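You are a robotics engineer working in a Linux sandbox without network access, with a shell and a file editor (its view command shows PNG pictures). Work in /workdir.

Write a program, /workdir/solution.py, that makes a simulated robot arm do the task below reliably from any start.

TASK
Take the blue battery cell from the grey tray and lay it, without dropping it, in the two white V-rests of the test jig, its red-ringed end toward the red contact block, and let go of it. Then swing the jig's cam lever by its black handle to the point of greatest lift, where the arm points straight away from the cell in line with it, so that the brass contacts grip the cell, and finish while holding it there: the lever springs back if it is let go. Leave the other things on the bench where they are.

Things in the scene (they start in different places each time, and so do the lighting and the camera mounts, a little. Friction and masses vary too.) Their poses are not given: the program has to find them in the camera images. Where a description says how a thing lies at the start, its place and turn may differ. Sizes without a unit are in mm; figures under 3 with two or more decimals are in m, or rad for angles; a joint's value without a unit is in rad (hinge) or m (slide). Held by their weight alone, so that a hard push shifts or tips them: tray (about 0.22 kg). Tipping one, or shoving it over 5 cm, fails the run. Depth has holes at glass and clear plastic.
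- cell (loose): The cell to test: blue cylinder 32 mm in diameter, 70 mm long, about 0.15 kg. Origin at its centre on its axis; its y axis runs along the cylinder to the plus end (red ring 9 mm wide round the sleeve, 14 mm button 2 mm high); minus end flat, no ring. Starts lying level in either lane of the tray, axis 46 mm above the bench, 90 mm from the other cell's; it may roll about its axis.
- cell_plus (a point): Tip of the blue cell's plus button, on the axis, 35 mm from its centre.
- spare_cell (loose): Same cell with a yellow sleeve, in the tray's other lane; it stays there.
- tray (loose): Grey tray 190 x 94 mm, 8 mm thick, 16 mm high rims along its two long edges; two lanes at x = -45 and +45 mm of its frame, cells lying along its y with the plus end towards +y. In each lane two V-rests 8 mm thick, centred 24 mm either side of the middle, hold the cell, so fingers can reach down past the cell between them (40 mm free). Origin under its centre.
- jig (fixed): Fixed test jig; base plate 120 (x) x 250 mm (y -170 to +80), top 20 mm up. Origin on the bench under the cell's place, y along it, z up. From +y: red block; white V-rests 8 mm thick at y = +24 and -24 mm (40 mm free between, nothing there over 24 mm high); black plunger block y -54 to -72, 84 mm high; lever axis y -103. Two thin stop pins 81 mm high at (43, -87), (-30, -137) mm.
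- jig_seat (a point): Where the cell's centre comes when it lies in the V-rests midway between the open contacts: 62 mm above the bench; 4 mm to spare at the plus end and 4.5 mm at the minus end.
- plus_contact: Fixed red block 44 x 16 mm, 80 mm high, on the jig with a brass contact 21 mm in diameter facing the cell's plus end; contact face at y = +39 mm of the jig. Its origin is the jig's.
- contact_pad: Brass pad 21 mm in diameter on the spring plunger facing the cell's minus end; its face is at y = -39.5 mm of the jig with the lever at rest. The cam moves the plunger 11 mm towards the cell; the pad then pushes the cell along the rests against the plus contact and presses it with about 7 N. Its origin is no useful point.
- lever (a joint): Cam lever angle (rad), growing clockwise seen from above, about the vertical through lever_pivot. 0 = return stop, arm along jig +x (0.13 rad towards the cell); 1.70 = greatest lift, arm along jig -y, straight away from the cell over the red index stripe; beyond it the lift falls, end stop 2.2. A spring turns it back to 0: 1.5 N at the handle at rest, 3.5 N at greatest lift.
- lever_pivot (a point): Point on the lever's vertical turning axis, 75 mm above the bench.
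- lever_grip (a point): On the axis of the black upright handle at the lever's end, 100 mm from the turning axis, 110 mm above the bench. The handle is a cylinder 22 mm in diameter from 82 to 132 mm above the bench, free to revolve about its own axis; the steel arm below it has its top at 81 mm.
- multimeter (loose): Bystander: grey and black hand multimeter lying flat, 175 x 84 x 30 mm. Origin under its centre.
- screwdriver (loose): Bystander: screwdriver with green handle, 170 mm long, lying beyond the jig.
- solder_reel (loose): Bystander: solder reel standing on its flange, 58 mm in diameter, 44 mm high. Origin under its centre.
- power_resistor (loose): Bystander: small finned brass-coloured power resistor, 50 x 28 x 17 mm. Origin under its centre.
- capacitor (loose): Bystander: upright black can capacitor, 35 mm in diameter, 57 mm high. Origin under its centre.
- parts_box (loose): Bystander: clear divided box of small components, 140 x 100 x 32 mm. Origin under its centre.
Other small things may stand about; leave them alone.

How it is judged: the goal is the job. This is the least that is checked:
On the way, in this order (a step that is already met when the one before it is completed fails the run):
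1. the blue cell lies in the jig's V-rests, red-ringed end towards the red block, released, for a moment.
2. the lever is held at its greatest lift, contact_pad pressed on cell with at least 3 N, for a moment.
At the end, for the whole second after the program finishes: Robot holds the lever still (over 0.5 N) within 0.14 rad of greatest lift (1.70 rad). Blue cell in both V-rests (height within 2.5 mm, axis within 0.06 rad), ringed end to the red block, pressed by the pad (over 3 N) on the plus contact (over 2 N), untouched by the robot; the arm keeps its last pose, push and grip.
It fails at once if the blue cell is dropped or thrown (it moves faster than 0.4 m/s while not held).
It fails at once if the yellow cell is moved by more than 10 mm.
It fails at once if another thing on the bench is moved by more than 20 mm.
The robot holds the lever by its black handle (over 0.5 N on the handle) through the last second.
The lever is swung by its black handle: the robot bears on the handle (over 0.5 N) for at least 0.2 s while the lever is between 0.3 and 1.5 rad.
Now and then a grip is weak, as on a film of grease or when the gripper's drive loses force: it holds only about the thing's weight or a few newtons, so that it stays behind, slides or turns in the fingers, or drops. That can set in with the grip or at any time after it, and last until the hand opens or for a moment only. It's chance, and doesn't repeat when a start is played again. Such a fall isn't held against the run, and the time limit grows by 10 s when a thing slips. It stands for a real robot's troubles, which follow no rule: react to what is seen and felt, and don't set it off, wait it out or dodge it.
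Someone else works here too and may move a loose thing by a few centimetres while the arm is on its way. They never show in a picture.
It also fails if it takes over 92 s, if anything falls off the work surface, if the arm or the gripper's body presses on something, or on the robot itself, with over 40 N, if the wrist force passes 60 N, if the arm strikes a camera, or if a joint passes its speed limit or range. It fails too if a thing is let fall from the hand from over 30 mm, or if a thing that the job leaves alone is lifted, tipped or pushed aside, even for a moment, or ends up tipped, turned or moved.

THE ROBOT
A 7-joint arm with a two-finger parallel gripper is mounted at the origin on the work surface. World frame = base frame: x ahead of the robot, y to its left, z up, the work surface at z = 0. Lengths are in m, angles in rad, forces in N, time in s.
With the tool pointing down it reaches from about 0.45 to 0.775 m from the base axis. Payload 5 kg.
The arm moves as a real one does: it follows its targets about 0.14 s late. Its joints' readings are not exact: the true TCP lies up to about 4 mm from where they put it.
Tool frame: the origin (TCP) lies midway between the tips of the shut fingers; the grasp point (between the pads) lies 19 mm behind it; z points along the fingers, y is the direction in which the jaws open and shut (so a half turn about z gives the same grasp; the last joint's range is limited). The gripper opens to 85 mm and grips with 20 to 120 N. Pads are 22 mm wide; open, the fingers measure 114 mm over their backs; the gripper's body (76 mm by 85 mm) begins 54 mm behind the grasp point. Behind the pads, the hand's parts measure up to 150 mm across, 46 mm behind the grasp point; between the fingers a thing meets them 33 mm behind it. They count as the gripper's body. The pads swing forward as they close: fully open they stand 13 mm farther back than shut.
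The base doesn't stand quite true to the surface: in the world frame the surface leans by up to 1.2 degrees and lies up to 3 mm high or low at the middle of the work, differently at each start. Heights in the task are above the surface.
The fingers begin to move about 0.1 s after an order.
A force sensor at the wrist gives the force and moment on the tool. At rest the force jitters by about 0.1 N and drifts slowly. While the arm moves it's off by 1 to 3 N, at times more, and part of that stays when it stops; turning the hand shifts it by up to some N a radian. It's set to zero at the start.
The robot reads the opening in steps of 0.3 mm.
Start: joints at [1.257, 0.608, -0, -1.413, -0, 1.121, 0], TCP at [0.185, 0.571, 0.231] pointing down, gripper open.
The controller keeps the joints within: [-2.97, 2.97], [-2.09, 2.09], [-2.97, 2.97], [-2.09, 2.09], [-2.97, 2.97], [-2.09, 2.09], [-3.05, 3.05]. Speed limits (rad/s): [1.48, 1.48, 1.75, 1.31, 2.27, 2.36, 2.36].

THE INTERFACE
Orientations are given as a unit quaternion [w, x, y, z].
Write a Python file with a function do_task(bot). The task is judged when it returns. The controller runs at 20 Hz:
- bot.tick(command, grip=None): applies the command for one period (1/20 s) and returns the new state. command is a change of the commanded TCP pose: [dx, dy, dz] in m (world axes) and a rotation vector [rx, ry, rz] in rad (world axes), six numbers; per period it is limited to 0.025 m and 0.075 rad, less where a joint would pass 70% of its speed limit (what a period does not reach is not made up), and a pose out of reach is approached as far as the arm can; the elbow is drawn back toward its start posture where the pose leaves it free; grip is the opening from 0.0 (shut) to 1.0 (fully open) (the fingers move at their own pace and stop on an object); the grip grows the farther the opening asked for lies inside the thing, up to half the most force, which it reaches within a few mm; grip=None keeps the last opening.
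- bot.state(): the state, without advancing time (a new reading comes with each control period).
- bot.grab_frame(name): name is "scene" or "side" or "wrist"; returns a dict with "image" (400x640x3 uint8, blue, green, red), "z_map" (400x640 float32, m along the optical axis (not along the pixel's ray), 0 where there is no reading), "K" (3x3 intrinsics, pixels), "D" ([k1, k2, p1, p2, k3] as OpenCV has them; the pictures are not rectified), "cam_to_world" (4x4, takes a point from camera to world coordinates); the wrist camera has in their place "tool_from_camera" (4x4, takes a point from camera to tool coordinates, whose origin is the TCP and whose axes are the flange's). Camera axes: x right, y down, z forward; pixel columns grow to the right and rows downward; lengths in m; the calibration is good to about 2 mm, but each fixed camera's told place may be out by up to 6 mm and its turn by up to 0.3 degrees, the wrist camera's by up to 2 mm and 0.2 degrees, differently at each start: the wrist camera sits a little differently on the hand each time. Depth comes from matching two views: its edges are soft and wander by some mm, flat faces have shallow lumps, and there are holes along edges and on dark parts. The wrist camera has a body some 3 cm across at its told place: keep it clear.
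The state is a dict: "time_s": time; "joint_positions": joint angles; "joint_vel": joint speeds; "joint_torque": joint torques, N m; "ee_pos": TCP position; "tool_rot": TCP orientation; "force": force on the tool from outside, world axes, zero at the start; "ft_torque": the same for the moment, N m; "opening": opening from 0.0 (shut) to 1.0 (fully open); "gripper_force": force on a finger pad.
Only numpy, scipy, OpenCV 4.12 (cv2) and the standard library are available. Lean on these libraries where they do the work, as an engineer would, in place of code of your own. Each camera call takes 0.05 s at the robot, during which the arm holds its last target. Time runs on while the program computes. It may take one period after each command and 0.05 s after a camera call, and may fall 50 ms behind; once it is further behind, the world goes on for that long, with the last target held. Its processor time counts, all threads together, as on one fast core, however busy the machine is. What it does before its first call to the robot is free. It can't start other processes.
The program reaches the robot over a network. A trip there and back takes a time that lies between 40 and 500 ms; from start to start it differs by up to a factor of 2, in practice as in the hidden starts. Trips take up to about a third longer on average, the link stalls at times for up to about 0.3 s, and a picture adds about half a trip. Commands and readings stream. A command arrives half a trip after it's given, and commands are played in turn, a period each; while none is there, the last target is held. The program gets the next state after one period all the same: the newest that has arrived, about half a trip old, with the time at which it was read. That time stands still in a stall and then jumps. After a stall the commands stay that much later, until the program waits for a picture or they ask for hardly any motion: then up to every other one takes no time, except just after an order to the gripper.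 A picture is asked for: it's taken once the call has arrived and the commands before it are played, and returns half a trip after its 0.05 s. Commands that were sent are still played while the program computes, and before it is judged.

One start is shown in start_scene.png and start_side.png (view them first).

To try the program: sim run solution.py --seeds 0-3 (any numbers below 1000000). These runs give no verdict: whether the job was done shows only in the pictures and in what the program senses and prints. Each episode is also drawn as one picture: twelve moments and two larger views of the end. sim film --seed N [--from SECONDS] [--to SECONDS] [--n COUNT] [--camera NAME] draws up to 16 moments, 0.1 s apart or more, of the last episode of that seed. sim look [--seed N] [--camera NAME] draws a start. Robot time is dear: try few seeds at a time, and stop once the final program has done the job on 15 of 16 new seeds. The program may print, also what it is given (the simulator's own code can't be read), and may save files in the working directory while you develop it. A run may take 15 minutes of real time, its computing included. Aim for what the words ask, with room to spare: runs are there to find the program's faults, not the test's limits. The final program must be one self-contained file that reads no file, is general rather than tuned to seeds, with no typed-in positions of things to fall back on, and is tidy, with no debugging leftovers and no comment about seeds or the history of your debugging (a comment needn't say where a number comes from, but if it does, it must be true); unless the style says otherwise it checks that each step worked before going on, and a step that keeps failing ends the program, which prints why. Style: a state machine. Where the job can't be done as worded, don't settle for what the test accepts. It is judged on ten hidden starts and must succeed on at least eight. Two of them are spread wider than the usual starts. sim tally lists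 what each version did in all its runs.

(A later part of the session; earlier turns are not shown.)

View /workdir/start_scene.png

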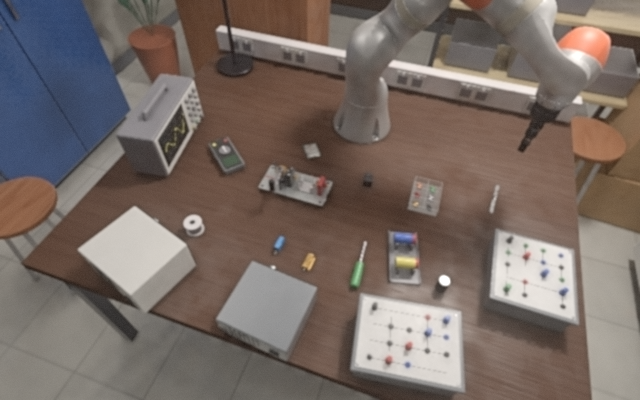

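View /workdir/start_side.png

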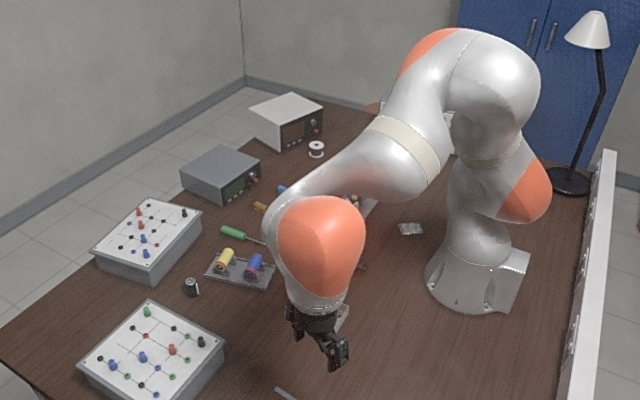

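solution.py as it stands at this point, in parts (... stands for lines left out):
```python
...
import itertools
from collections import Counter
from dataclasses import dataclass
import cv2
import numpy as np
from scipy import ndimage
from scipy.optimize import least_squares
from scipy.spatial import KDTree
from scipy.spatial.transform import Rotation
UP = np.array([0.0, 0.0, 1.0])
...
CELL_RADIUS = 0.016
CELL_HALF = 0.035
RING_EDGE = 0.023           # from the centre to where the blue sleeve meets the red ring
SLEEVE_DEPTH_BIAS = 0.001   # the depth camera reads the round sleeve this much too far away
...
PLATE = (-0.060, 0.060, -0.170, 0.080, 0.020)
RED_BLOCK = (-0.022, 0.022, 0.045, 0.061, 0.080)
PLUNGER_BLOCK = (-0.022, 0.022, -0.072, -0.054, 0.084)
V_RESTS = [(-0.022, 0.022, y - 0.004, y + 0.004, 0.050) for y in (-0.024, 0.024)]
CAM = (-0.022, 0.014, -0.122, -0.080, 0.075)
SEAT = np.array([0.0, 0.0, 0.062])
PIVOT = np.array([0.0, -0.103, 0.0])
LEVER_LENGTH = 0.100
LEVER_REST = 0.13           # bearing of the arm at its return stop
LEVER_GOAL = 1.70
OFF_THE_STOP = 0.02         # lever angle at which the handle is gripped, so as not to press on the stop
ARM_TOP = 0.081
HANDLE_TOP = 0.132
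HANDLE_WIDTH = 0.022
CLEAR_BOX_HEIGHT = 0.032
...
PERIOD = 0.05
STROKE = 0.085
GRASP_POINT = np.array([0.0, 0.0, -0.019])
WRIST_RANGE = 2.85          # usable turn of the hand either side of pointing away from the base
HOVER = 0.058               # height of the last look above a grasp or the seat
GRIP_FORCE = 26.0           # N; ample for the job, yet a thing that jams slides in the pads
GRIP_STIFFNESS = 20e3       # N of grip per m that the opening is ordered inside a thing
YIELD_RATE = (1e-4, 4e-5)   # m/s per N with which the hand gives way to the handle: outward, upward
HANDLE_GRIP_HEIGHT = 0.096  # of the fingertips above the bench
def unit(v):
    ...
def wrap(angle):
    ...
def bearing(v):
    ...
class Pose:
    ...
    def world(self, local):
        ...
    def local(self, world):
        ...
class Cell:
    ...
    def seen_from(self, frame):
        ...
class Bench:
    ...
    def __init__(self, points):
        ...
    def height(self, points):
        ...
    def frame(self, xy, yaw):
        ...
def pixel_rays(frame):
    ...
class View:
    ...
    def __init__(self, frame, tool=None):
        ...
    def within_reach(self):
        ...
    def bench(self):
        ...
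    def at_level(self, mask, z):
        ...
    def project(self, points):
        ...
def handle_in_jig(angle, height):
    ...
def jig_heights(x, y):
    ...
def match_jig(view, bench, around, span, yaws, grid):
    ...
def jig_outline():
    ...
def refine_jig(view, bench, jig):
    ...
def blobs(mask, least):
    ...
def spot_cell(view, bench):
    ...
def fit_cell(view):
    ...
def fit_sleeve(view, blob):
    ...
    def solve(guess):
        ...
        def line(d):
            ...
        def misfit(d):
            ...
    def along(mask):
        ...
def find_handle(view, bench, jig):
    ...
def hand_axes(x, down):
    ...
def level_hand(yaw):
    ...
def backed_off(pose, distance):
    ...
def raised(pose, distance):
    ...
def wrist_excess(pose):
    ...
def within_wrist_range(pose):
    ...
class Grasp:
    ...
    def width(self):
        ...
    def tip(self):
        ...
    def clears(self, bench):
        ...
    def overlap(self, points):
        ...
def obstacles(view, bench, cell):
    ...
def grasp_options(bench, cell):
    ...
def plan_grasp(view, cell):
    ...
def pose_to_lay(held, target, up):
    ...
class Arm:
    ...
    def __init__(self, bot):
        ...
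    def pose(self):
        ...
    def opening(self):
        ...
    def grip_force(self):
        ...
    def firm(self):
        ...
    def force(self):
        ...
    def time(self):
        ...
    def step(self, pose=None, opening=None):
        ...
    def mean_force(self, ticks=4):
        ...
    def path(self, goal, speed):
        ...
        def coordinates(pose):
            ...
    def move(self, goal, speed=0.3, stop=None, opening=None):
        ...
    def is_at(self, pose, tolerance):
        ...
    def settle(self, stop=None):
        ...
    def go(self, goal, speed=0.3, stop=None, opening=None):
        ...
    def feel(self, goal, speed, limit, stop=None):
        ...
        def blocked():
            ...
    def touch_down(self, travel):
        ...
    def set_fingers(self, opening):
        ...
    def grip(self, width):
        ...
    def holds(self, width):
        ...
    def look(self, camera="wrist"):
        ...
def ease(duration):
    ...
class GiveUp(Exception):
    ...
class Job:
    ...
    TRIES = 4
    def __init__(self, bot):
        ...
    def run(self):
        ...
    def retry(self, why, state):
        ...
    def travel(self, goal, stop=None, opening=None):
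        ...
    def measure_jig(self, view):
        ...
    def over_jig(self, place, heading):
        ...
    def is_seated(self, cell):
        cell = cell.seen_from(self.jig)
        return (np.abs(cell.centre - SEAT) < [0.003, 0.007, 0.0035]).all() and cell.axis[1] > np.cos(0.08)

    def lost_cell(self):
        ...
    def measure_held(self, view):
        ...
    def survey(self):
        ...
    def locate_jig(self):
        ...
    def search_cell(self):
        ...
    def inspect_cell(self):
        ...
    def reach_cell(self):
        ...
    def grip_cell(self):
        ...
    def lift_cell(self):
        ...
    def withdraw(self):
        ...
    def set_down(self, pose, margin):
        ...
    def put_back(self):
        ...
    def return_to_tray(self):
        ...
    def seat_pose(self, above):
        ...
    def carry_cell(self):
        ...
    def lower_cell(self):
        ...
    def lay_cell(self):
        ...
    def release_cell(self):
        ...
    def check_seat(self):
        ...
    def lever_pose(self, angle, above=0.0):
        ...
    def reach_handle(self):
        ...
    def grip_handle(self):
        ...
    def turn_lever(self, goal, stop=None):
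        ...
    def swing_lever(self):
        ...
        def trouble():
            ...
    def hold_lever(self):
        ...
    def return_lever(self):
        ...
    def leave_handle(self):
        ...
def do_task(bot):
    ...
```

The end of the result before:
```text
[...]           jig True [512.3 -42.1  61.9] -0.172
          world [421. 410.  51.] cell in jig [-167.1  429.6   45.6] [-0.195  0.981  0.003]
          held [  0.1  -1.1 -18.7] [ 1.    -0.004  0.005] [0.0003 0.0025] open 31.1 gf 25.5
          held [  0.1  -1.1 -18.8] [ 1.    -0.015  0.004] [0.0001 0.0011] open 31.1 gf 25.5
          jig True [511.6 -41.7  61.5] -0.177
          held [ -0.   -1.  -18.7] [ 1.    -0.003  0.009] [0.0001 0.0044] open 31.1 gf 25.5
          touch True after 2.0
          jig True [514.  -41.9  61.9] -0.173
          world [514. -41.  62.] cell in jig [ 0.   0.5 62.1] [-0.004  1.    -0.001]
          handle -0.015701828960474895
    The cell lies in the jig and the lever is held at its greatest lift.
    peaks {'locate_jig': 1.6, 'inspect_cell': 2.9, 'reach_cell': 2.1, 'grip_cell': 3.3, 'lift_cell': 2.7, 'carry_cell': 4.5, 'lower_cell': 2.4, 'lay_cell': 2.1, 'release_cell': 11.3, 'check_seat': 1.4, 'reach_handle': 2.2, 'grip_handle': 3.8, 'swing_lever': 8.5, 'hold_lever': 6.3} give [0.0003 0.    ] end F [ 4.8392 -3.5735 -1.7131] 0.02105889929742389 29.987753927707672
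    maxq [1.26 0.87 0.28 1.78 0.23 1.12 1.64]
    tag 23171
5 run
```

```bash
cd /workdir; sed -i 's/np.cos(0.08)/np.cos(0.12)/' solution.py; cat > ends.py <<'E'
import cv2,sys,glob,numpy as np,os
o=[]
for s in sys.argv[1:]:
    f=max(glob.glob(f'pics/film_*_{s}.png'),key=os.path.getmtime);i=cv2.imread(f)
    a=cv2.resize(i[790:1050,720:1080],None,fx=1.7,fy=1.7,interpolation=cv2.INTER_CUBIC);cv2.putText(a,s,(5,25),0,.9,(0,255,0),2);o.append(a)
while len(o)%3:o.append(o[0]*0)
cv2.imwrite('m.png',np.vstack([np.hstack(o[k:k+3]) for k in range(0,len(o),3)]))
E
python3 ends.py 100 101 102 103 104; sed -n '1,/^class Job/p' solution.py
```

View /workdir/m.png

```text
"""Lay the blue cell in the test jig, then swing the cam lever to its greatest lift and hold it.

The fixed cameras give rough places; the wrist camera measures the jig, the cell and the cell's
seat in the fingers just before each is needed. The job runs as a state machine (class Job).
"""
import itertools
from collections import Counter
from dataclasses import dataclass

import cv2
import numpy as np
from scipy import ndimage
from scipy.optimize import least_squares
from scipy.spatial import KDTree
from scipy.spatial.transform import Rotation

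UP = np.array([0.0, 0.0, 1.0])

# Cell (m). Its axis points to the plus end.
CELL_RADIUS = 0.016
CELL_HALF = 0.035
RING_EDGE = 0.023           # from the centre to where the blue sleeve meets the red ring
SLEEVE_DEPTH_BIAS = 0.001   # the depth camera reads the round sleeve this much too far away

# Jig, in its own frame (m, rad). Boxes are (x0, x1, y0, y1, top).
PLATE = (-0.060, 0.060, -0.170, 0.080, 0.020)
RED_BLOCK = (-0.022, 0.022, 0.045, 0.061, 0.080)
PLUNGER_BLOCK = (-0.022, 0.022, -0.072, -0.054, 0.084)
V_RESTS = [(-0.022, 0.022, y - 0.004, y + 0.004, 0.050) for y in (-0.024, 0.024)]
CAM = (-0.022, 0.014, -0.122, -0.080, 0.075)
SEAT = np.array([0.0, 0.0, 0.062])
PIVOT = np.array([0.0, -0.103, 0.0])
LEVER_LENGTH = 0.100
LEVER_REST = 0.13           # bearing of the arm at its return stop
LEVER_GOAL = 1.70
OFF_THE_STOP = 0.02         # lever angle at which the handle is gripped, so as not to press on the stop
ARM_TOP = 0.081
HANDLE_TOP = 0.132
HANDLE_WIDTH = 0.022

CLEAR_BOX_HEIGHT = 0.032

# Hand and controller (m, rad, s).
PERIOD = 0.05
STROKE = 0.085
GRASP_POINT = np.array([0.0, 0.0, -0.019])
WRIST_RANGE = 2.85          # usable turn of the hand either side of pointing away from the base
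HOVER = 0.058               # height of the last look above a grasp or the seat
GRIP_FORCE = 26.0           # N; ample for the job, yet a thing that jams slides in the pads
GRIP_STIFFNESS = 20e3       # N of grip per m that the opening is ordered inside a thing
YIELD_RATE = (1e-4, 4e-5)   # m/s per N with which the hand gives way to the handle: outward, upward
HANDLE_GRIP_HEIGHT = 0.096  # of the fingertips above the bench


# ---------------------------------------------------------------- geometry

def unit(v):
    return v / np.linalg.norm(v)


def wrap(angle):
    return (angle + np.pi) % (2 * np.pi) - np.pi


def bearing(v):
    return np.arctan2(v[1], v[0])


@dataclass
class Pose:
    """A frame: its origin and its axes (columns) in the parent frame."""
    p: np.ndarray
    R: np.ndarray

    def world(self, local):
        return np.asarray(local) @ self.R.T + self.p

    def local(self, world):
        return (np.asarray(world) - self.p) @ self.R


@dataclass
class Cell:
    centre: np.ndarray
    axis: np.ndarray

    def seen_from(self, frame):
        return Cell(frame.local(self.centre), self.axis @ frame.R)


class Bench:
    """The work surface as a plane z = a x + b y + c, fitted to a point cloud."""

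    def __init__(self, points):
        points = points[np.abs(points[:, 2]) < 0.03]
        points = points[::max(1, len(points) // 5000)]
        rows = np.c_[points[:, :2], np.ones(len(points))]
        self.coef = np.array([0.0, 0.0, np.median(points[:, 2])])
        for band in (0.010, 0.007, 0.005, 0.004, 0.003):
            near = np.abs(rows @ self.coef - points[:, 2]) < band
            self.coef = np.linalg.lstsq(rows[near], points[near, 2], rcond=None)[0]
        self.normal = unit(np.r_[-self.coef[:2], 1.0])

    def height(self, points):
        return points[..., 2] - points[..., :2] @ self.coef[:2] - self.coef[2]

    def frame(self, xy, yaw):
        y = unit(np.cross(self.normal, [np.cos(yaw), np.sin(yaw), 0.0]))
        return Pose(np.r_[xy, self.coef @ np.r_[xy, 1.0]], np.c_[np.cross(y, self.normal), y, self.normal])


# ---------------------------------------------------------------- perception

def pixel_rays(frame):
    """Undistorted ray (x, y, 1) of every pixel, in camera axes."""
    rows, cols = frame["z_map"].shape
    step = 8
    u, v = np.meshgrid(np.arange(0, cols + step, step), np.arange(0, rows + step, step))
    coarse = cv2.undistortPoints(np.dstack([u, v]).reshape(-1, 1, 2).astype(np.float32), frame["K"], frame["D"])
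    at = np.meshgrid(np.arange(cols, dtype=np.float32) / step, np.arange(rows, dtype=np.float32) / step)
    xy = cv2.remap(coarse.reshape(*u.shape, 2), *at, cv2.INTER_LINEAR)
    return np.dstack([xy, np.ones((rows, cols), np.float32)])


class View:
    """One picture with its point cloud in world coordinates and its colour masks."""

    def __init__(self, frame, tool=None):
        self.tool = tool
        self.image, self.depth = frame["image"], frame["z_map"]
        self.K, self.D = frame["K"], frame["D"]
        if tool is None:
            mount = frame["cam_to_world"]
            self.camera = Pose(mount[:3, 3], mount[:3, :3])
        else:
            mount = frame["tool_from_camera"]
            self.camera = Pose(tool.world(mount[:3, 3]), tool.R @ mount[:3, :3])
        self.rays = cv2.transform(pixel_rays(frame), self.camera.R)
        self.points = self.rays * self.depth[..., None] + self.camera.p.astype(np.float32)
        self.valid = self.depth > 0
        hsv = cv2.cvtColor(self.image, cv2.COLOR_BGR2HSV)
        self.hue = hsv[..., 0]
        blue = cv2.inRange(hsv, (98, 60, 25), (135, 255, 255))
        self.blue = cv2.morphologyEx(blue, cv2.MORPH_CLOSE, np.ones((5, 5), np.uint8)) > 0     # bridges highlights
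        red = cv2.inRange(hsv, (160, 60, 40), (180, 255, 255)) | cv2.inRange(hsv, (0, 100, 40), (5, 255, 255))
        self.red = red > 0

    def within_reach(self):
        x, y = self.points[..., 0], self.points[..., 1]
        radius = np.hypot(x, y)
        return self.valid & (x > 0.1) & (radius > 0.25) & (radius < 0.9)

    def bench(self):
        return Bench(self.points[self.within_reach()])

    def at_level(self, mask, z):
        """Where the rays of these pixels meet a horizontal plane."""
        rays = self.rays[mask]
        return self.camera.p + rays * (z - self.camera.p[2]) / rays[:, 2:]

    def project(self, points):
        """Pixel coordinates and depths of world points."""
        local = self.camera.local(points.reshape(-1, 3))
        pixels = cv2.projectPoints(local, np.zeros(3), np.zeros(3), self.K, self.D)[0]
        return pixels.reshape(*points.shape[:-1], 2).astype(np.float32), local[:, 2].reshape(points.shape[:-1])


def handle_in_jig(angle, height):
    heading = LEVER_REST - angle
    return PIVOT + [LEVER_LENGTH * np.cos(heading), LEVER_LENGTH * np.sin(heading), height]


def jig_heights(x, y):
    """Height of the empty jig, lever at rest, at points of its own frame."""
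    height = np.zeros_like(x)
    for x0, x1, y0, y1, top in (PLATE, *V_RESTS, CAM, RED_BLOCK, PLUNGER_BLOCK):
        height[(x > x0) & (x < x1) & (y > y0) & (y < y1)] = top
    dx, dy = x - PIVOT[0], y - PIVOT[1]
    along = dx * np.cos(LEVER_REST) + dy * np.sin(LEVER_REST)
    across = dy * np.cos(LEVER_REST) - dx * np.sin(LEVER_REST)
    height[(along > -0.01) & (along < LEVER_LENGTH) & (np.abs(across) < 0.007)] = ARM_TOP
    height[np.hypot(along - LEVER_LENGTH, across) < HANDLE_WIDTH / 2] = HANDLE_TOP
    return height


def match_jig(view, bench, around, span, yaws, grid):
    """Correlate the jig's shape with a height map of the view. Returns (pose, score)."""
    heights = bench.height(view.points)
    low = view.valid & (heights < 0.14)
    corner = np.asarray(around) - span
    size = int(2 * span / grid)
    index = np.rint((view.points[low][:, :2] - corner) / grid).astype(int)
    inside = ((index >= 0) & (index < size)).all(axis=1)
    relief = np.full((size, size), -1.0, np.float32)
    np.maximum.at(relief, tuple(index[inside].T), heights[low][inside])
    nearest = ndimage.distance_transform_edt(relief < -0.5, return_distances=False, return_indices=True)
    relief = np.sqrt(np.clip(relief[tuple(nearest)], 0.004, None))

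    half = int(0.15 / grid)
    gx, gy = np.mgrid[-half:half + 1, -half:half + 1] * grid
    middle = (PLATE[2] + PLATE[3]) / 2
    best = (-1.0, None, None)
    for yaw in yaws:
        x = gx * np.cos(yaw) + gy * np.sin(yaw)
        y = gy * np.cos(yaw) - gx * np.sin(yaw) + middle
        model = np.sqrt(np.clip(jig_heights(x, y), 0.004, None)).astype(np.float32)
        _, score, _, (j, i) = cv2.minMaxLoc(cv2.matchTemplate(relief, model, cv2.TM_CCOEFF_NORMED))
        if score > best[0]:
            best = (score, corner + (np.array([i, j]) + half) * grid, yaw)
    score, xy, yaw = best
    return bench.frame(xy - middle * np.array([-np.sin(yaw), np.cos(yaw)]), yaw), score


def jig_outline():
    """Points on the top edges of the plate and the two blocks, with their outward normals."""
    points, normals = [], []
    for box, bevel, pitch in ((PLATE, 0.0011, 0.004), (RED_BLOCK, 0.0004, 0.0015), (PLUNGER_BLOCK, 0.0004, 0.003)):
        x0, x1, y0, y1, top = np.add(box, bevel * np.array([1, -1, 1, -1, 0]))
        for x in np.arange(x0 + 0.003, x1 - 0.003, pitch):
            points += [(x, y0, top), (x, y1, top)]
            normals += [(0, -1, 0), (0, 1, 0)]
        for y in np.arange(y0 + 0.003, y1 - 0.003, pitch):
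            points += [(x0, y, top), (x1, y, top)]
            normals += [(-1, 0, 0), (1, 0, 0)]
    return np.array(points), np.array(normals, float)


def refine_jig(view, bench, jig):
    """Pull the jig's outline onto the picture's colour edges. None if too few of them agree."""
    points, normals = jig_outline()
    image = cv2.GaussianBlur(view.image.astype(np.float32), (0, 0), 0.8)
    closest = cv2.erode(np.where(view.valid, view.depth, np.float32(9)), np.ones((5, 5), np.uint8))
    jig = bench.frame(jig.p[:2], bearing(jig.R[:, 0]))
    for reach in (0.006, 0.003, 0.002):
        offsets = np.linspace(-reach, reach, 41)
        pixels, depths = view.project(jig.world(points[:, None] + offsets[:, None] * normals[:, None]))
        in_front = cv2.remap(closest, pixels, None, cv2.INTER_NEAREST)
        visible = (in_front > depths - 0.015).all(axis=1)
        # A top edge is a clean silhouette only where the face below it is hidden.
        visible &= ((jig.local(view.camera.p) - points) * normals).sum(axis=1) < 0.015
        profile = cv2.remap(image, pixels, None, cv2.INTER_CUBIC)
        slope = np.linalg.norm(profile[:, 4:] - profile[:, :-4], axis=2)
        shift = offsets[2:-2][slope.argmax(axis=1)][visible]
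        p, n = points[visible], normals[visible]
        rows = np.c_[n[:, :2], p[:, 0] * n[:, 1] - p[:, 1] * n[:, 0]]
        if len(rows) < 40:
            return None
        fit = least_squares(lambda d: rows @ d - shift, np.zeros(3), jac=lambda d: rows, loss="soft_l1", f_scale=0.0003)
        jig = bench.frame(jig.world([fit.x[0], fit.x[1], 0.0])[:2], bearing(jig.R[:, 0]) + fit.x[2])
    agree = np.abs(fit.fun) < 0.001
    return jig if agree.mean() > 0.55 and (agree @ np.abs(n[:, :2])).min() >= 12 else None


def blobs(mask, least):
    """Masks of the connected regions of at least that many pixels, largest first."""
    _, labels, stats, _ = cv2.connectedComponentsWithStats(mask.astype(np.uint8))
    areas = stats[1:, cv2.CC_STAT_AREA]
    return [labels == k + 1 for k in np.argsort(-areas)[:4] if areas[k] >= least]


def spot_cell(view, bench):
    """Rough place of the blue cell in a fixed camera's view, or None."""
    heights = bench.height(view.points)
    low = view.within_reach() & (heights > 0.005) & (heights < 0.10)
    for blob in blobs(view.blue & low, 30):
        if np.median(view.hue[blob]) < 107:     # sky blue: not the cell
            continue
        centre = np.median(view.points[blob], axis=0)
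        ring = view.red & ndimage.binary_dilation(blob, iterations=7)
        # Without a sight of the ring, any heading will do for the closer look.
        plus = np.median(view.at_level(ring, centre[2]), axis=0) - centre if ring.sum() >= 3 else centre * [1, 1, 0]
        return Cell(centre, unit(plus))
    return None


def fit_cell(view):
    """Pose of the blue cell in a wrist view, or None."""
    knuckles = view.valid & (view.tool.local(view.points)[..., 2] < -0.042)     # they mirror a held cell
    for blob in blobs(view.blue & ~knuckles, 400):
        cell = fit_sleeve(view, blob)
        if cell is not None:
            return cell
    return None


def fit_sleeve(view, blob):
    """Fit the cell's cylinder to a blue region; the red ring gives its sense and its place along the axis."""
    kernel = np.ones((3, 3), np.uint8)
    region = blob.astype(np.uint8)
    core = (cv2.erode(region, kernel, iterations=3) > 0) & view.valid
    if core.sum() < 150:
        return None
    points = view.points[core][::max(1, core.sum() // 600)].astype(float)
    middle = np.median(points, axis=0)
    sight = unit(middle - view.camera.p)
    border = (cv2.dilate(region, kernel, iterations=5) > 0) & view.red
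    if border.sum() < 15:
        return None
    start = middle + 0.8 * CELL_RADIUS * sight

    def solve(guess):
        side = unit(np.cross(guess, sight))
        basis = np.array([side, np.cross(guess, side)])

        def line(d):
            return start + d[:2] @ basis, unit(guess + d[2:] @ basis)

        def misfit(d):
            origin, axis = line(d)
            return np.linalg.norm(np.cross(points - origin, axis), axis=1) - CELL_RADIUS

        fit = least_squares(misfit, np.zeros(4), loss="cauchy", f_scale=0.0015, x_scale=[1, 1, 30, 30], max_nfev=25)
        return fit.cost, np.median(np.abs(fit.fun)), *line(fit.x)

    guesses = np.linalg.svd(points - middle, full_matrices=False)[2][:2]
    _, error, origin, axis = min(map(solve, guesses), key=lambda solution: solution[0])
    if error > 0.0012:
        return None
    origin = origin - SLEEVE_DEPTH_BIAS * sight

    def along(mask):
        """Axial coordinates at which these pixels' rays meet the middle of the sleeve."""
        rays = view.rays[mask].astype(float)
        d, m = np.cross(rays, axis), np.cross(view.camera.p - origin, axis)
        dd, dm = (d * d).sum(axis=1), d @ m
        miss = m @ m - dm * dm / dd
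        hit = miss < (0.7 * CELL_RADIUS) ** 2
        t = -dm[hit] / dd[hit] - np.sqrt((CELL_RADIUS ** 2 - miss[hit]) / dd[hit])
        return (view.camera.p - origin + t[:, None] * rays[hit]) @ axis

    on_sleeve = np.abs(np.linalg.norm(np.cross(view.points[border] - origin, axis), axis=1) - CELL_RADIUS) < 0.005
    border[border] = on_sleeve
    ring = along(border)
    inner = along(blob & (cv2.dilate(border.astype(np.uint8), kernel, iterations=5) > 0))
    if len(ring) < 15:
        return None
    inner = inner[np.abs(inner - np.median(ring)) < 0.01]
    if len(inner) < 15:
        return None
    edge = (np.median(ring) + np.median(inner)) / 2
    sense = np.sign(edge - np.median(along(blob)))
    return Cell(origin + (edge - sense * RING_EDGE) * axis, sense * axis)


def find_handle(view, bench, jig):
    """Lever angle shown by the top of its handle, or None."""
    top = jig.local(view.points[view.valid & (np.abs(bench.height(view.points) - HANDLE_TOP) < 0.006)]) - PIVOT
    top = top[np.abs(np.hypot(top[:, 0], top[:, 1]) - LEVER_LENGTH) < HANDLE_WIDTH]
    return wrap(LEVER_REST - bearing(np.median(top, axis=0))) if len(top) > 60 else None


# ---------------------------------------------------------------- hand poses

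def hand_axes(x, down):
    """Tool axes with x as given and the fingers as near to `down` as that allows."""
    y = unit(np.cross(down, x))
    return np.c_[x, y, np.cross(x, y)]


def level_hand(yaw):
    return hand_axes(np.array([np.cos(yaw), np.sin(yaw), 0.0]), -UP)


def backed_off(pose, distance):
    return Pose(pose.world([0.0, 0.0, -distance]), pose.R)


def raised(pose, distance):
    return Pose(pose.p + distance * UP, pose.R)


def wrist_excess(pose):
    """Turn about the vertical by which the pose lies beyond the last joint's range."""
    turn = wrap(bearing(pose.R[:, 0]) - bearing(pose.p))
    return turn - np.clip(turn, -WRIST_RANGE, WRIST_RANGE)


def within_wrist_range(pose):
    return Pose(pose.p, Rotation.from_euler("z", -wrist_excess(pose)).as_matrix() @ pose.R)


@dataclass
class Grasp:
    pose: Pose
    opening: float              # with which the hand comes in
    endwise: bool = False       # by the two ends instead of round the sleeve

    @property
    def width(self):
        return 2 * (CELL_HALF if self.endwise else CELL_RADIUS)

    @property
    def tip(self):
        """Tool z of the fingertips once they grip; the pads stand back when they are far apart."""
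        return -0.007 if self.endwise else 0.0

    def clears(self, bench):
        side = self.opening / 2 + 0.007
        corners = [[x, y, self.tip] for x in (-0.011, 0.011) for y in (-side, side)]
        return bench.height(self.pose.world(corners)).min() > 0.004

    def overlap(self, points):
        """Number of points in the way of the hand as it comes in along its fingers."""
        local = self.pose.local(points)
        x, y, z = np.abs(local[:, 0]), np.abs(local[:, 1]), local[:, 2]
        pads = (x < 0.014) & (y > self.width / 2) & (y < self.opening / 2 + 0.013) & (z < self.tip + 0.003)
        links = (x < 0.022) & (y < self.opening / 2 + 0.030) & (z < self.tip - 0.036)
        knuckles = (x < 0.024) & (y < 0.078) & (z < -0.055)
        body = (x < 0.045) & (y < 0.048) & (z < -0.068)
        camera = (x < 0.090) & (y < 0.035) & (z < -0.120)
        return np.count_nonzero(pads | links | knuckles | body | camera)


def obstacles(view, bench, cell):
    """Points on the things round the cell."""
    # Leave out the hand and the cell, each with the fringe of false depths round it.
    hand = view.valid & (view.tool.local(view.points)[..., 2] < 0.004)
    ignore = cv2.dilate(hand.astype(np.uint8), np.ones((21, 21), np.uint8))
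    for pixel, depth in zip(*view.project(cell.centre + np.linspace(-0.027, 0.027, 7)[:, None] * cell.axis)):
        cv2.circle(ignore, tuple(pixel.astype(int).tolist()), int(view.K[0, 0] * CELL_RADIUS / depth) + 7, 1, -1)
    ignore[1::2] = ignore[:, 1::2] = 1
    # A wide hole in the depth is taken for clear plastic.
    clear = cv2.morphologyEx((~view.valid).astype(np.uint8), cv2.MORPH_OPEN, np.ones((9, 9), np.uint8)) > 0
    level = cell.centre[2] - bench.height(cell.centre) + CLEAR_BOX_HEIGHT
    points = np.vstack([view.points[view.valid & (ignore == 0)], view.at_level(clear & (ignore == 0), level)])
    points = points[(bench.height(points) > 0.005) & (np.linalg.norm(points - cell.centre, axis=1) < 0.14)]
    return points[::1 + len(points) // 5000]


def grasp_options(bench, cell):
    """Grasps of the cell, the most central and upright first and the endwise ones last.

    Round the sleeve, tool x points to the plus end, so that the wrist camera sees the held cell's ring.
    """
    rise = cell.axis @ bench.normal
    lean = np.clip(np.arcsin(rise), -0.6, 0.6)
    axis = unit(cell.axis - rise * bench.normal) * np.cos(lean) + bench.normal * np.sin(lean)
    rolls = (0.0, 0.25, -0.25, 0.5, -0.5)
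    rolled = {roll: hand_axes(axis, -bench.normal) @ Rotation.from_euler("x", roll).as_matrix() for roll in rolls}

    options = itertools.product(rolls, (0.0, 0.006, -0.006), (0.0, 0.0075, 0.012), (0.060, 0.050, 0.041))
    for roll, along, shallow, opening in sorted(
            options, key=lambda o: 3 * abs(o[0]) + 150 * abs(o[1]) + 100 * o[2] - 40 * o[3]):
        pose = Pose(cell.centre + along * cell.axis - rolled[roll] @ GRASP_POINT, rolled[roll])
        yield Grasp(within_wrist_range(backed_off(pose, shallow)), opening)

    for roll, shallow, turn in itertools.product(rolls, (0.002, 0.007), (np.pi / 2, -np.pi / 2)):
        axes = rolled[roll] @ Rotation.from_euler("z", turn).as_matrix()
        pose = backed_off(Pose(cell.centre - axes @ GRASP_POINT, axes), shallow)
        if abs(rise) < 0.6 and not wrist_excess(pose):
            yield Grasp(pose, STROKE, endwise=True)


def plan_grasp(view, cell):
    """The first grasp with room for the hand, or None."""
    bench = view.bench()
    points = obstacles(view, bench, cell)
    return next((g for g in grasp_options(bench, cell) if g.clears(bench) and g.overlap(points) <= 4), None)


def pose_to_lay(held, target, up):
    """Tool pose that brings the held cell (tool frame) to the target (world frame)."""
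    axes = hand_axes(target.axis, -up) @ hand_axes(held.axis, UP).T
    return Pose(target.centre - axes @ held.centre, axes)


# ---------------------------------------------------------------- arm

class Arm:
    """Streams poses to the robot and keeps track of the commanded one."""

    def __init__(self, bot):
        self.bot = bot
        self.state = bot.state()
        self.target = self.pose

    @property
    def pose(self):
        axes = Rotation.from_quat(self.state["tool_rot"], scalar_first=True).as_matrix()
        return Pose(np.array(self.state["ee_pos"]), axes)

    @property
    def opening(self):
        return self.state["opening"] * STROKE

    @property
    def grip_force(self):
        return self.state["gripper_force"]

    @property
    def firm(self):
        return self.grip_force > 0.4 * GRIP_FORCE

    @property
    def force(self):
        return np.array(self.state["force"])

    @property
    def time(self):
        return self.state["time_s"]

    def step(self, pose=None, opening=None):
        pose = pose or self.target
        turn = Rotation.from_matrix(pose.R @ self.target.R.T).as_rotvec()
        grip = None if opening is None else opening / STROKE
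        self.state = self.bot.tick(np.r_[pose.p - self.target.p, turn], grip)
        self.target = pose

    def mean_force(self, ticks=4):
        readings = []
        for _ in range(ticks):
            self.step()
            readings.append(self.force)
        return np.mean(readings, axis=0)

    def path(self, goal, speed):
        """Eased poses from the commanded pose to the goal, round the base and within the wrist's range."""
        def coordinates(pose):
            yaw, azimuth = bearing(pose.R[:, 0]), bearing(pose.p)
            lean = Rotation.from_matrix(level_hand(yaw).T @ pose.R).as_rotvec()
            return np.r_[np.hypot(*pose.p[:2]), azimuth, pose.p[2], wrap(yaw - azimuth), lean]

        start = coordinates(self.target)
        change = coordinates(goal) - start
        distance = np.linalg.norm(goal.p - self.target.p)
        turn = max(abs(change[3]), abs(change[3] + change[1])) + 1.5 * np.linalg.norm(change[4:])
        duration = max(1.57 * distance / speed, 1.57 * turn / 1.3, 2.2 * np.sqrt(distance), 0.2)
        for share in ease(duration):
            radius, azimuth, z, wrist, *lean = start + share * change
            yield Pose(np.array([radius * np.cos(azimuth), radius * np.sin(azimuth), z]),
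                       level_hand(azimuth + wrist) @ Rotation.from_rotvec(lean).as_matrix())

    def move(self, goal, speed=0.3, stop=None, opening=None):
        """Send a move; False if `stop` cut it short."""
        for pose in self.path(goal, speed):
            self.step(pose, opening)
            opening = None
            if stop and stop():
                return False
        return True

    def is_at(self, pose, tolerance):
        here = self.pose
        return np.linalg.norm(here.p - pose.p) < tolerance and np.abs(here.R - pose.R).max() < 10 * tolerance

    def settle(self, stop=None):
        """Wait until the hand is at its target or has come to rest short of it; False if `stop` fired."""
        start = since = self.time
        last = self.pose
        while self.time - start < 2.5:
            self.step()
            if stop and stop():
                return False
            if not self.is_at(last, 0.0002):
                since, last = self.time, self.pose
            if self.is_at(self.target, 0.0004) or (self.time - since > 0.3 and self.time - start > 1.0):
                break
        return True

    def go(self, goal, speed=0.3, stop=None, opening=None):
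        """Move in free space and come to rest, making up what the controller left out."""
        for _ in range(2):
            if not (self.move(goal, speed, stop, opening) and self.settle(stop)):
                return False
            if self.is_at(goal, 0.001):
                break
            self.target = self.pose
        return True

    def feel(self, goal, speed, limit, stop=None):
        """Move down to the goal; on a force over the limit, or on `stop`, draw back and return False."""
        rest = self.force

        def blocked():
            return np.linalg.norm(self.force - rest) > limit or (stop and stop())

        if self.move(goal, speed, blocked) and self.settle(blocked) and self.is_at(goal, 0.003):
            return True
        back = Pose(self.pose.p + 0.003 * UP, self.target.R)
        ticks = int(np.linalg.norm(back.p - self.target.p) / 0.01) + 1
        for p in np.linspace(self.target.p, back.p, ticks + 1)[1:]:
            self.step(Pose(p, back.R))
        self.settle()
        return False

    def touch_down(self, travel):
        """Creep down until something bears the load; False if the travel ends or the grip weakens first.

        The command stays within half a millimetre of the last reading, which bounds the
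        force however late the readings come.
        """
        rest = self.mean_force()
        start, floor = self.time, self.target.p[2] - travel
        sag = self.pose.p[2] - self.target.p[2]
        while self.firm and self.target.p[2] > floor and self.time - start < 8.0:
            if self.force[2] - rest[2] > 2.0:
                return True
            z = np.clip(self.pose.p[2] - sag - 0.0005, self.target.p[2] - 0.0002, self.target.p[2])
            self.step(Pose(np.r_[self.target.p[:2], z], self.target.R))
        return False

    def set_fingers(self, opening):
        """Order an opening and wait until the fingers have got there or stopped on something."""
        start, before = self.time, self.opening
        self.step(opening=opening)
        since, last = self.time, self.opening
        while self.time - start < 2.5:
            self.step()
            if abs(self.opening - last) > 0.0004:
                since, last = self.time, self.opening
            begun = abs(last - before) > 0.002 or self.time - start > 1.2
            if begun and self.time - since > 0.2:
                break

    def grip(self, width):
        """Close on a thing of that width; False if it isn't there or the grip stays weak."""
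        order = width - 0.0002 - GRIP_FORCE / GRIP_STIFFNESS
        self.set_fingers(order)
        for _ in range(2):
            if self.grip_force > 0.6 * GRIP_FORCE:
                break
            order -= (GRIP_FORCE - self.grip_force) / GRIP_STIFFNESS
            self.set_fingers(order)
        return self.holds(width) and self.firm

    def holds(self, width):
        return abs(self.opening - width) < 0.005 and self.grip_force > 0.4

    def look(self, camera="wrist"):
        frame = self.bot.grab_frame(camera)
        self.state = self.bot.state()
        return View(frame, self.pose if camera == "wrist" else None)


def ease(duration):
    """Shares from 0 to 1, one per period, that start and end at rest."""
    ticks = int(np.ceil(duration / PERIOD))
    return 0.5 - 0.5 * np.cos(np.pi * np.arange(1, ticks + 1) / ticks)


# ---------------------------------------------------------------- the job

class GiveUp(Exception):
    """A step keeps failing."""


class Job:
```

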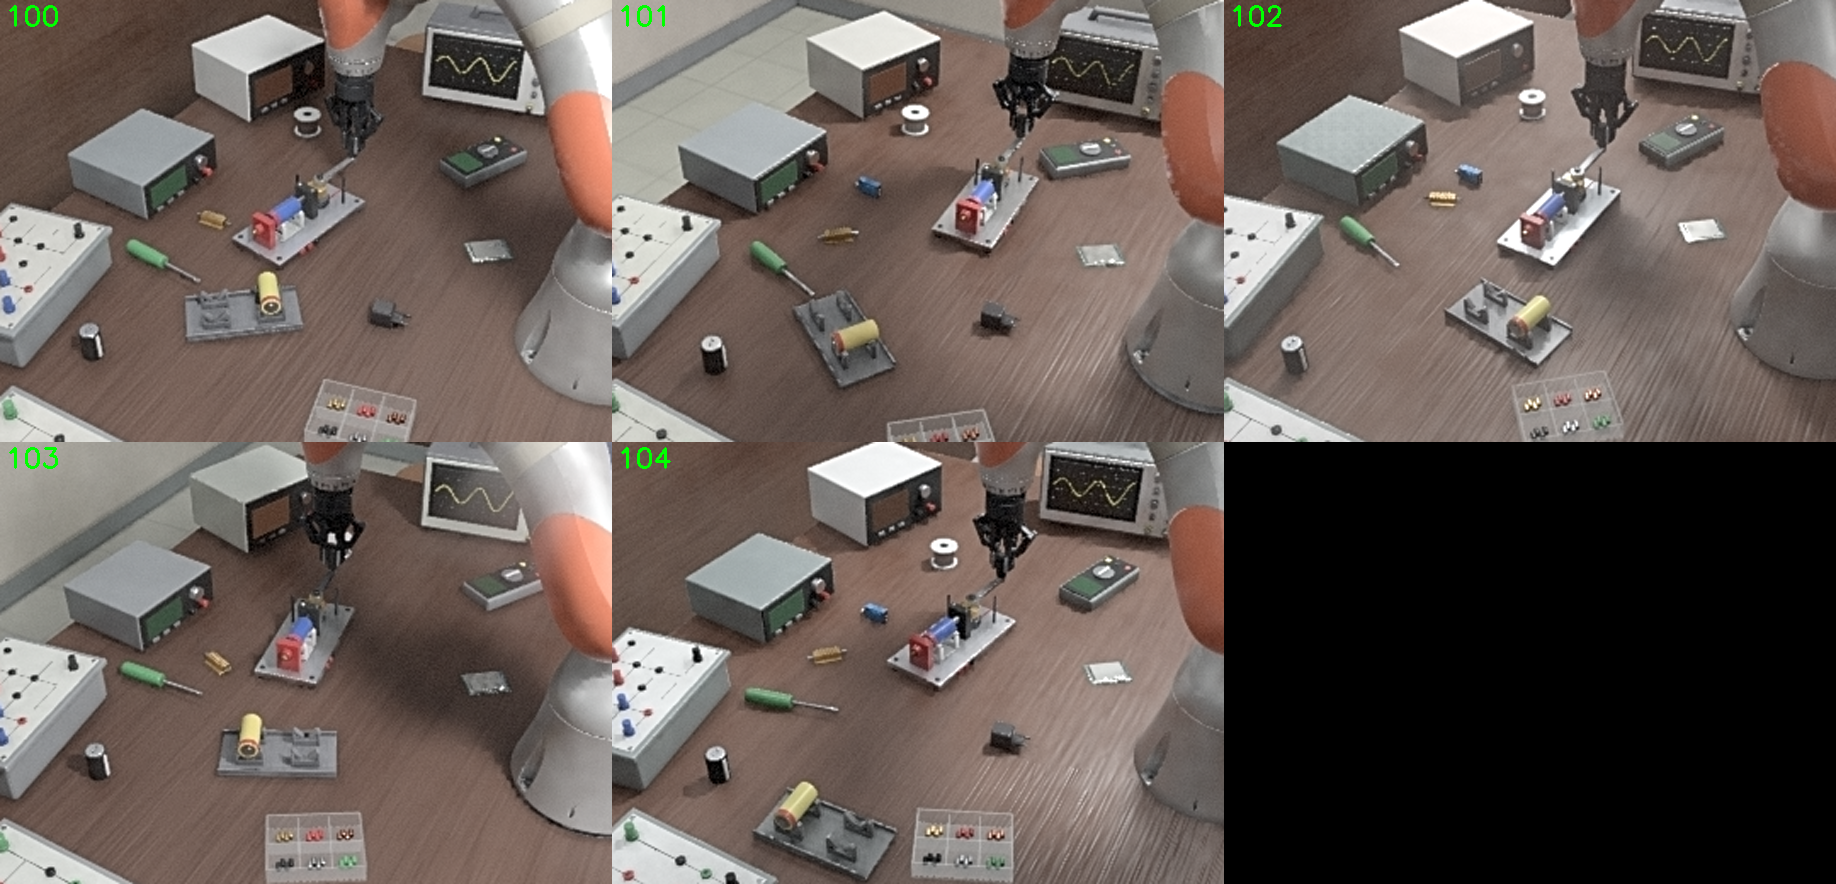

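```bash
cd /workdir; python3 - <<'E'
s=open('solution.py').read()
def rep(a,b,n=1):
    global s
    assert s.count(a)==n,(a,s.count(a)); s=s.replace(a,b)
rep("# N; ample for the job, yet a thing that jams slides in the pads","# N; ample for the cell's weight and the lever's spring")
rep("reads the round sleeve this much too far away","reads the round sleeve about this much too far away")
rep("    ignore[1::2] = ignore[:, 1::2] = 1\n","    ignore[1::2] = ignore[:, 1::2] = 1      # every other row and column is enough\n")
open('solution.py','w').write(s)
E
cat > go.sh <<'E'
sim run solution.py --seeds $1 | grep -v drawn | sed -E 's/^ +[0-9.]+ s  ([a-z_]+)$/\1/; s/peaks \(.*\)://' | tr '\n' ' ' | sed 's/seed /\n\nseed /g; s/  */ /g'; echo
E
bash go.sh 200-205
```

```text


seed 200: ran (39.63 s, 0.14 s of it while the program computed) {'wrist_N': 14.3, 'joint_speed': 0.54} printed: survey locate_jig inspect_cell reach_cell grip_cell lift_cell carry_cell lower_cell lay_cell release_cell check_seat reach_handle grip_handle swing_lever hold_lever The cell lies in the jig and the lever is held at its greatest lift. 

seed 201: ran (39.15 s, 0.23 s of it while the program computed) {'wrist_N': 8.63, 'joint_speed': 0.51} printed: survey locate_jig inspect_cell reach_cell grip_cell lift_cell carry_cell lower_cell lay_cell release_cell check_seat reach_handle grip_handle swing_lever hold_lever The cell lies in the jig and the lever is held at its greatest lift. 

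seed 202: ran (37.06 s, 0.17 s of it while the program computed) {'wrist_N': 17.41, 'joint_speed': 0.44} printed: survey locate_jig inspect_cell reach_cell grip_cell lift_cell carry_cell lower_cell lay_cell release_cell check_seat reach_handle grip_handle swing_lever hold_lever The cell lies in the jig and the lever is held at its greatest lift. 

seed 203: ran (37.84 s, 0.21 s of it while the program computed) {'wrist_N': 8.88, 'joint_speed': 0.45} printed: survey locate_jig inspect_cell reach_cell grip_cell lift_cell carry_cell lower_cell lay_cell release_cell check_seat reach_handle grip_handle swing_lever hold_lever The cell lies in the jig and the lever is held at its greatest lift. 

seed 204: ran (34.03 s, 0.33 s of it while the program computed) {'wrist_N': 10.33, 'joint_speed': 0.44} printed: survey locate_jig inspect_cell reach_cell grip_cell lift_cell carry_cell lower_cell lay_cell release_cell check_seat reach_handle grip_handle swing_lever hold_lever The cell lies in the jig and the lever is held at its greatest lift. 

seed 205: ran (39.1 s, 0.12 s of it while the program computed) {'wrist_N': 18.35, 'joint_speed': 0.48} printed: survey locate_jig inspect_cell reach_cell grip_cell lift_cell carry_cell lower_cell lay_cell release_cell check_seat reach_handle grip_handle swing_lever hold_lever The cell lies in the jig and the lever is held at its greatest lift. 6 run
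```

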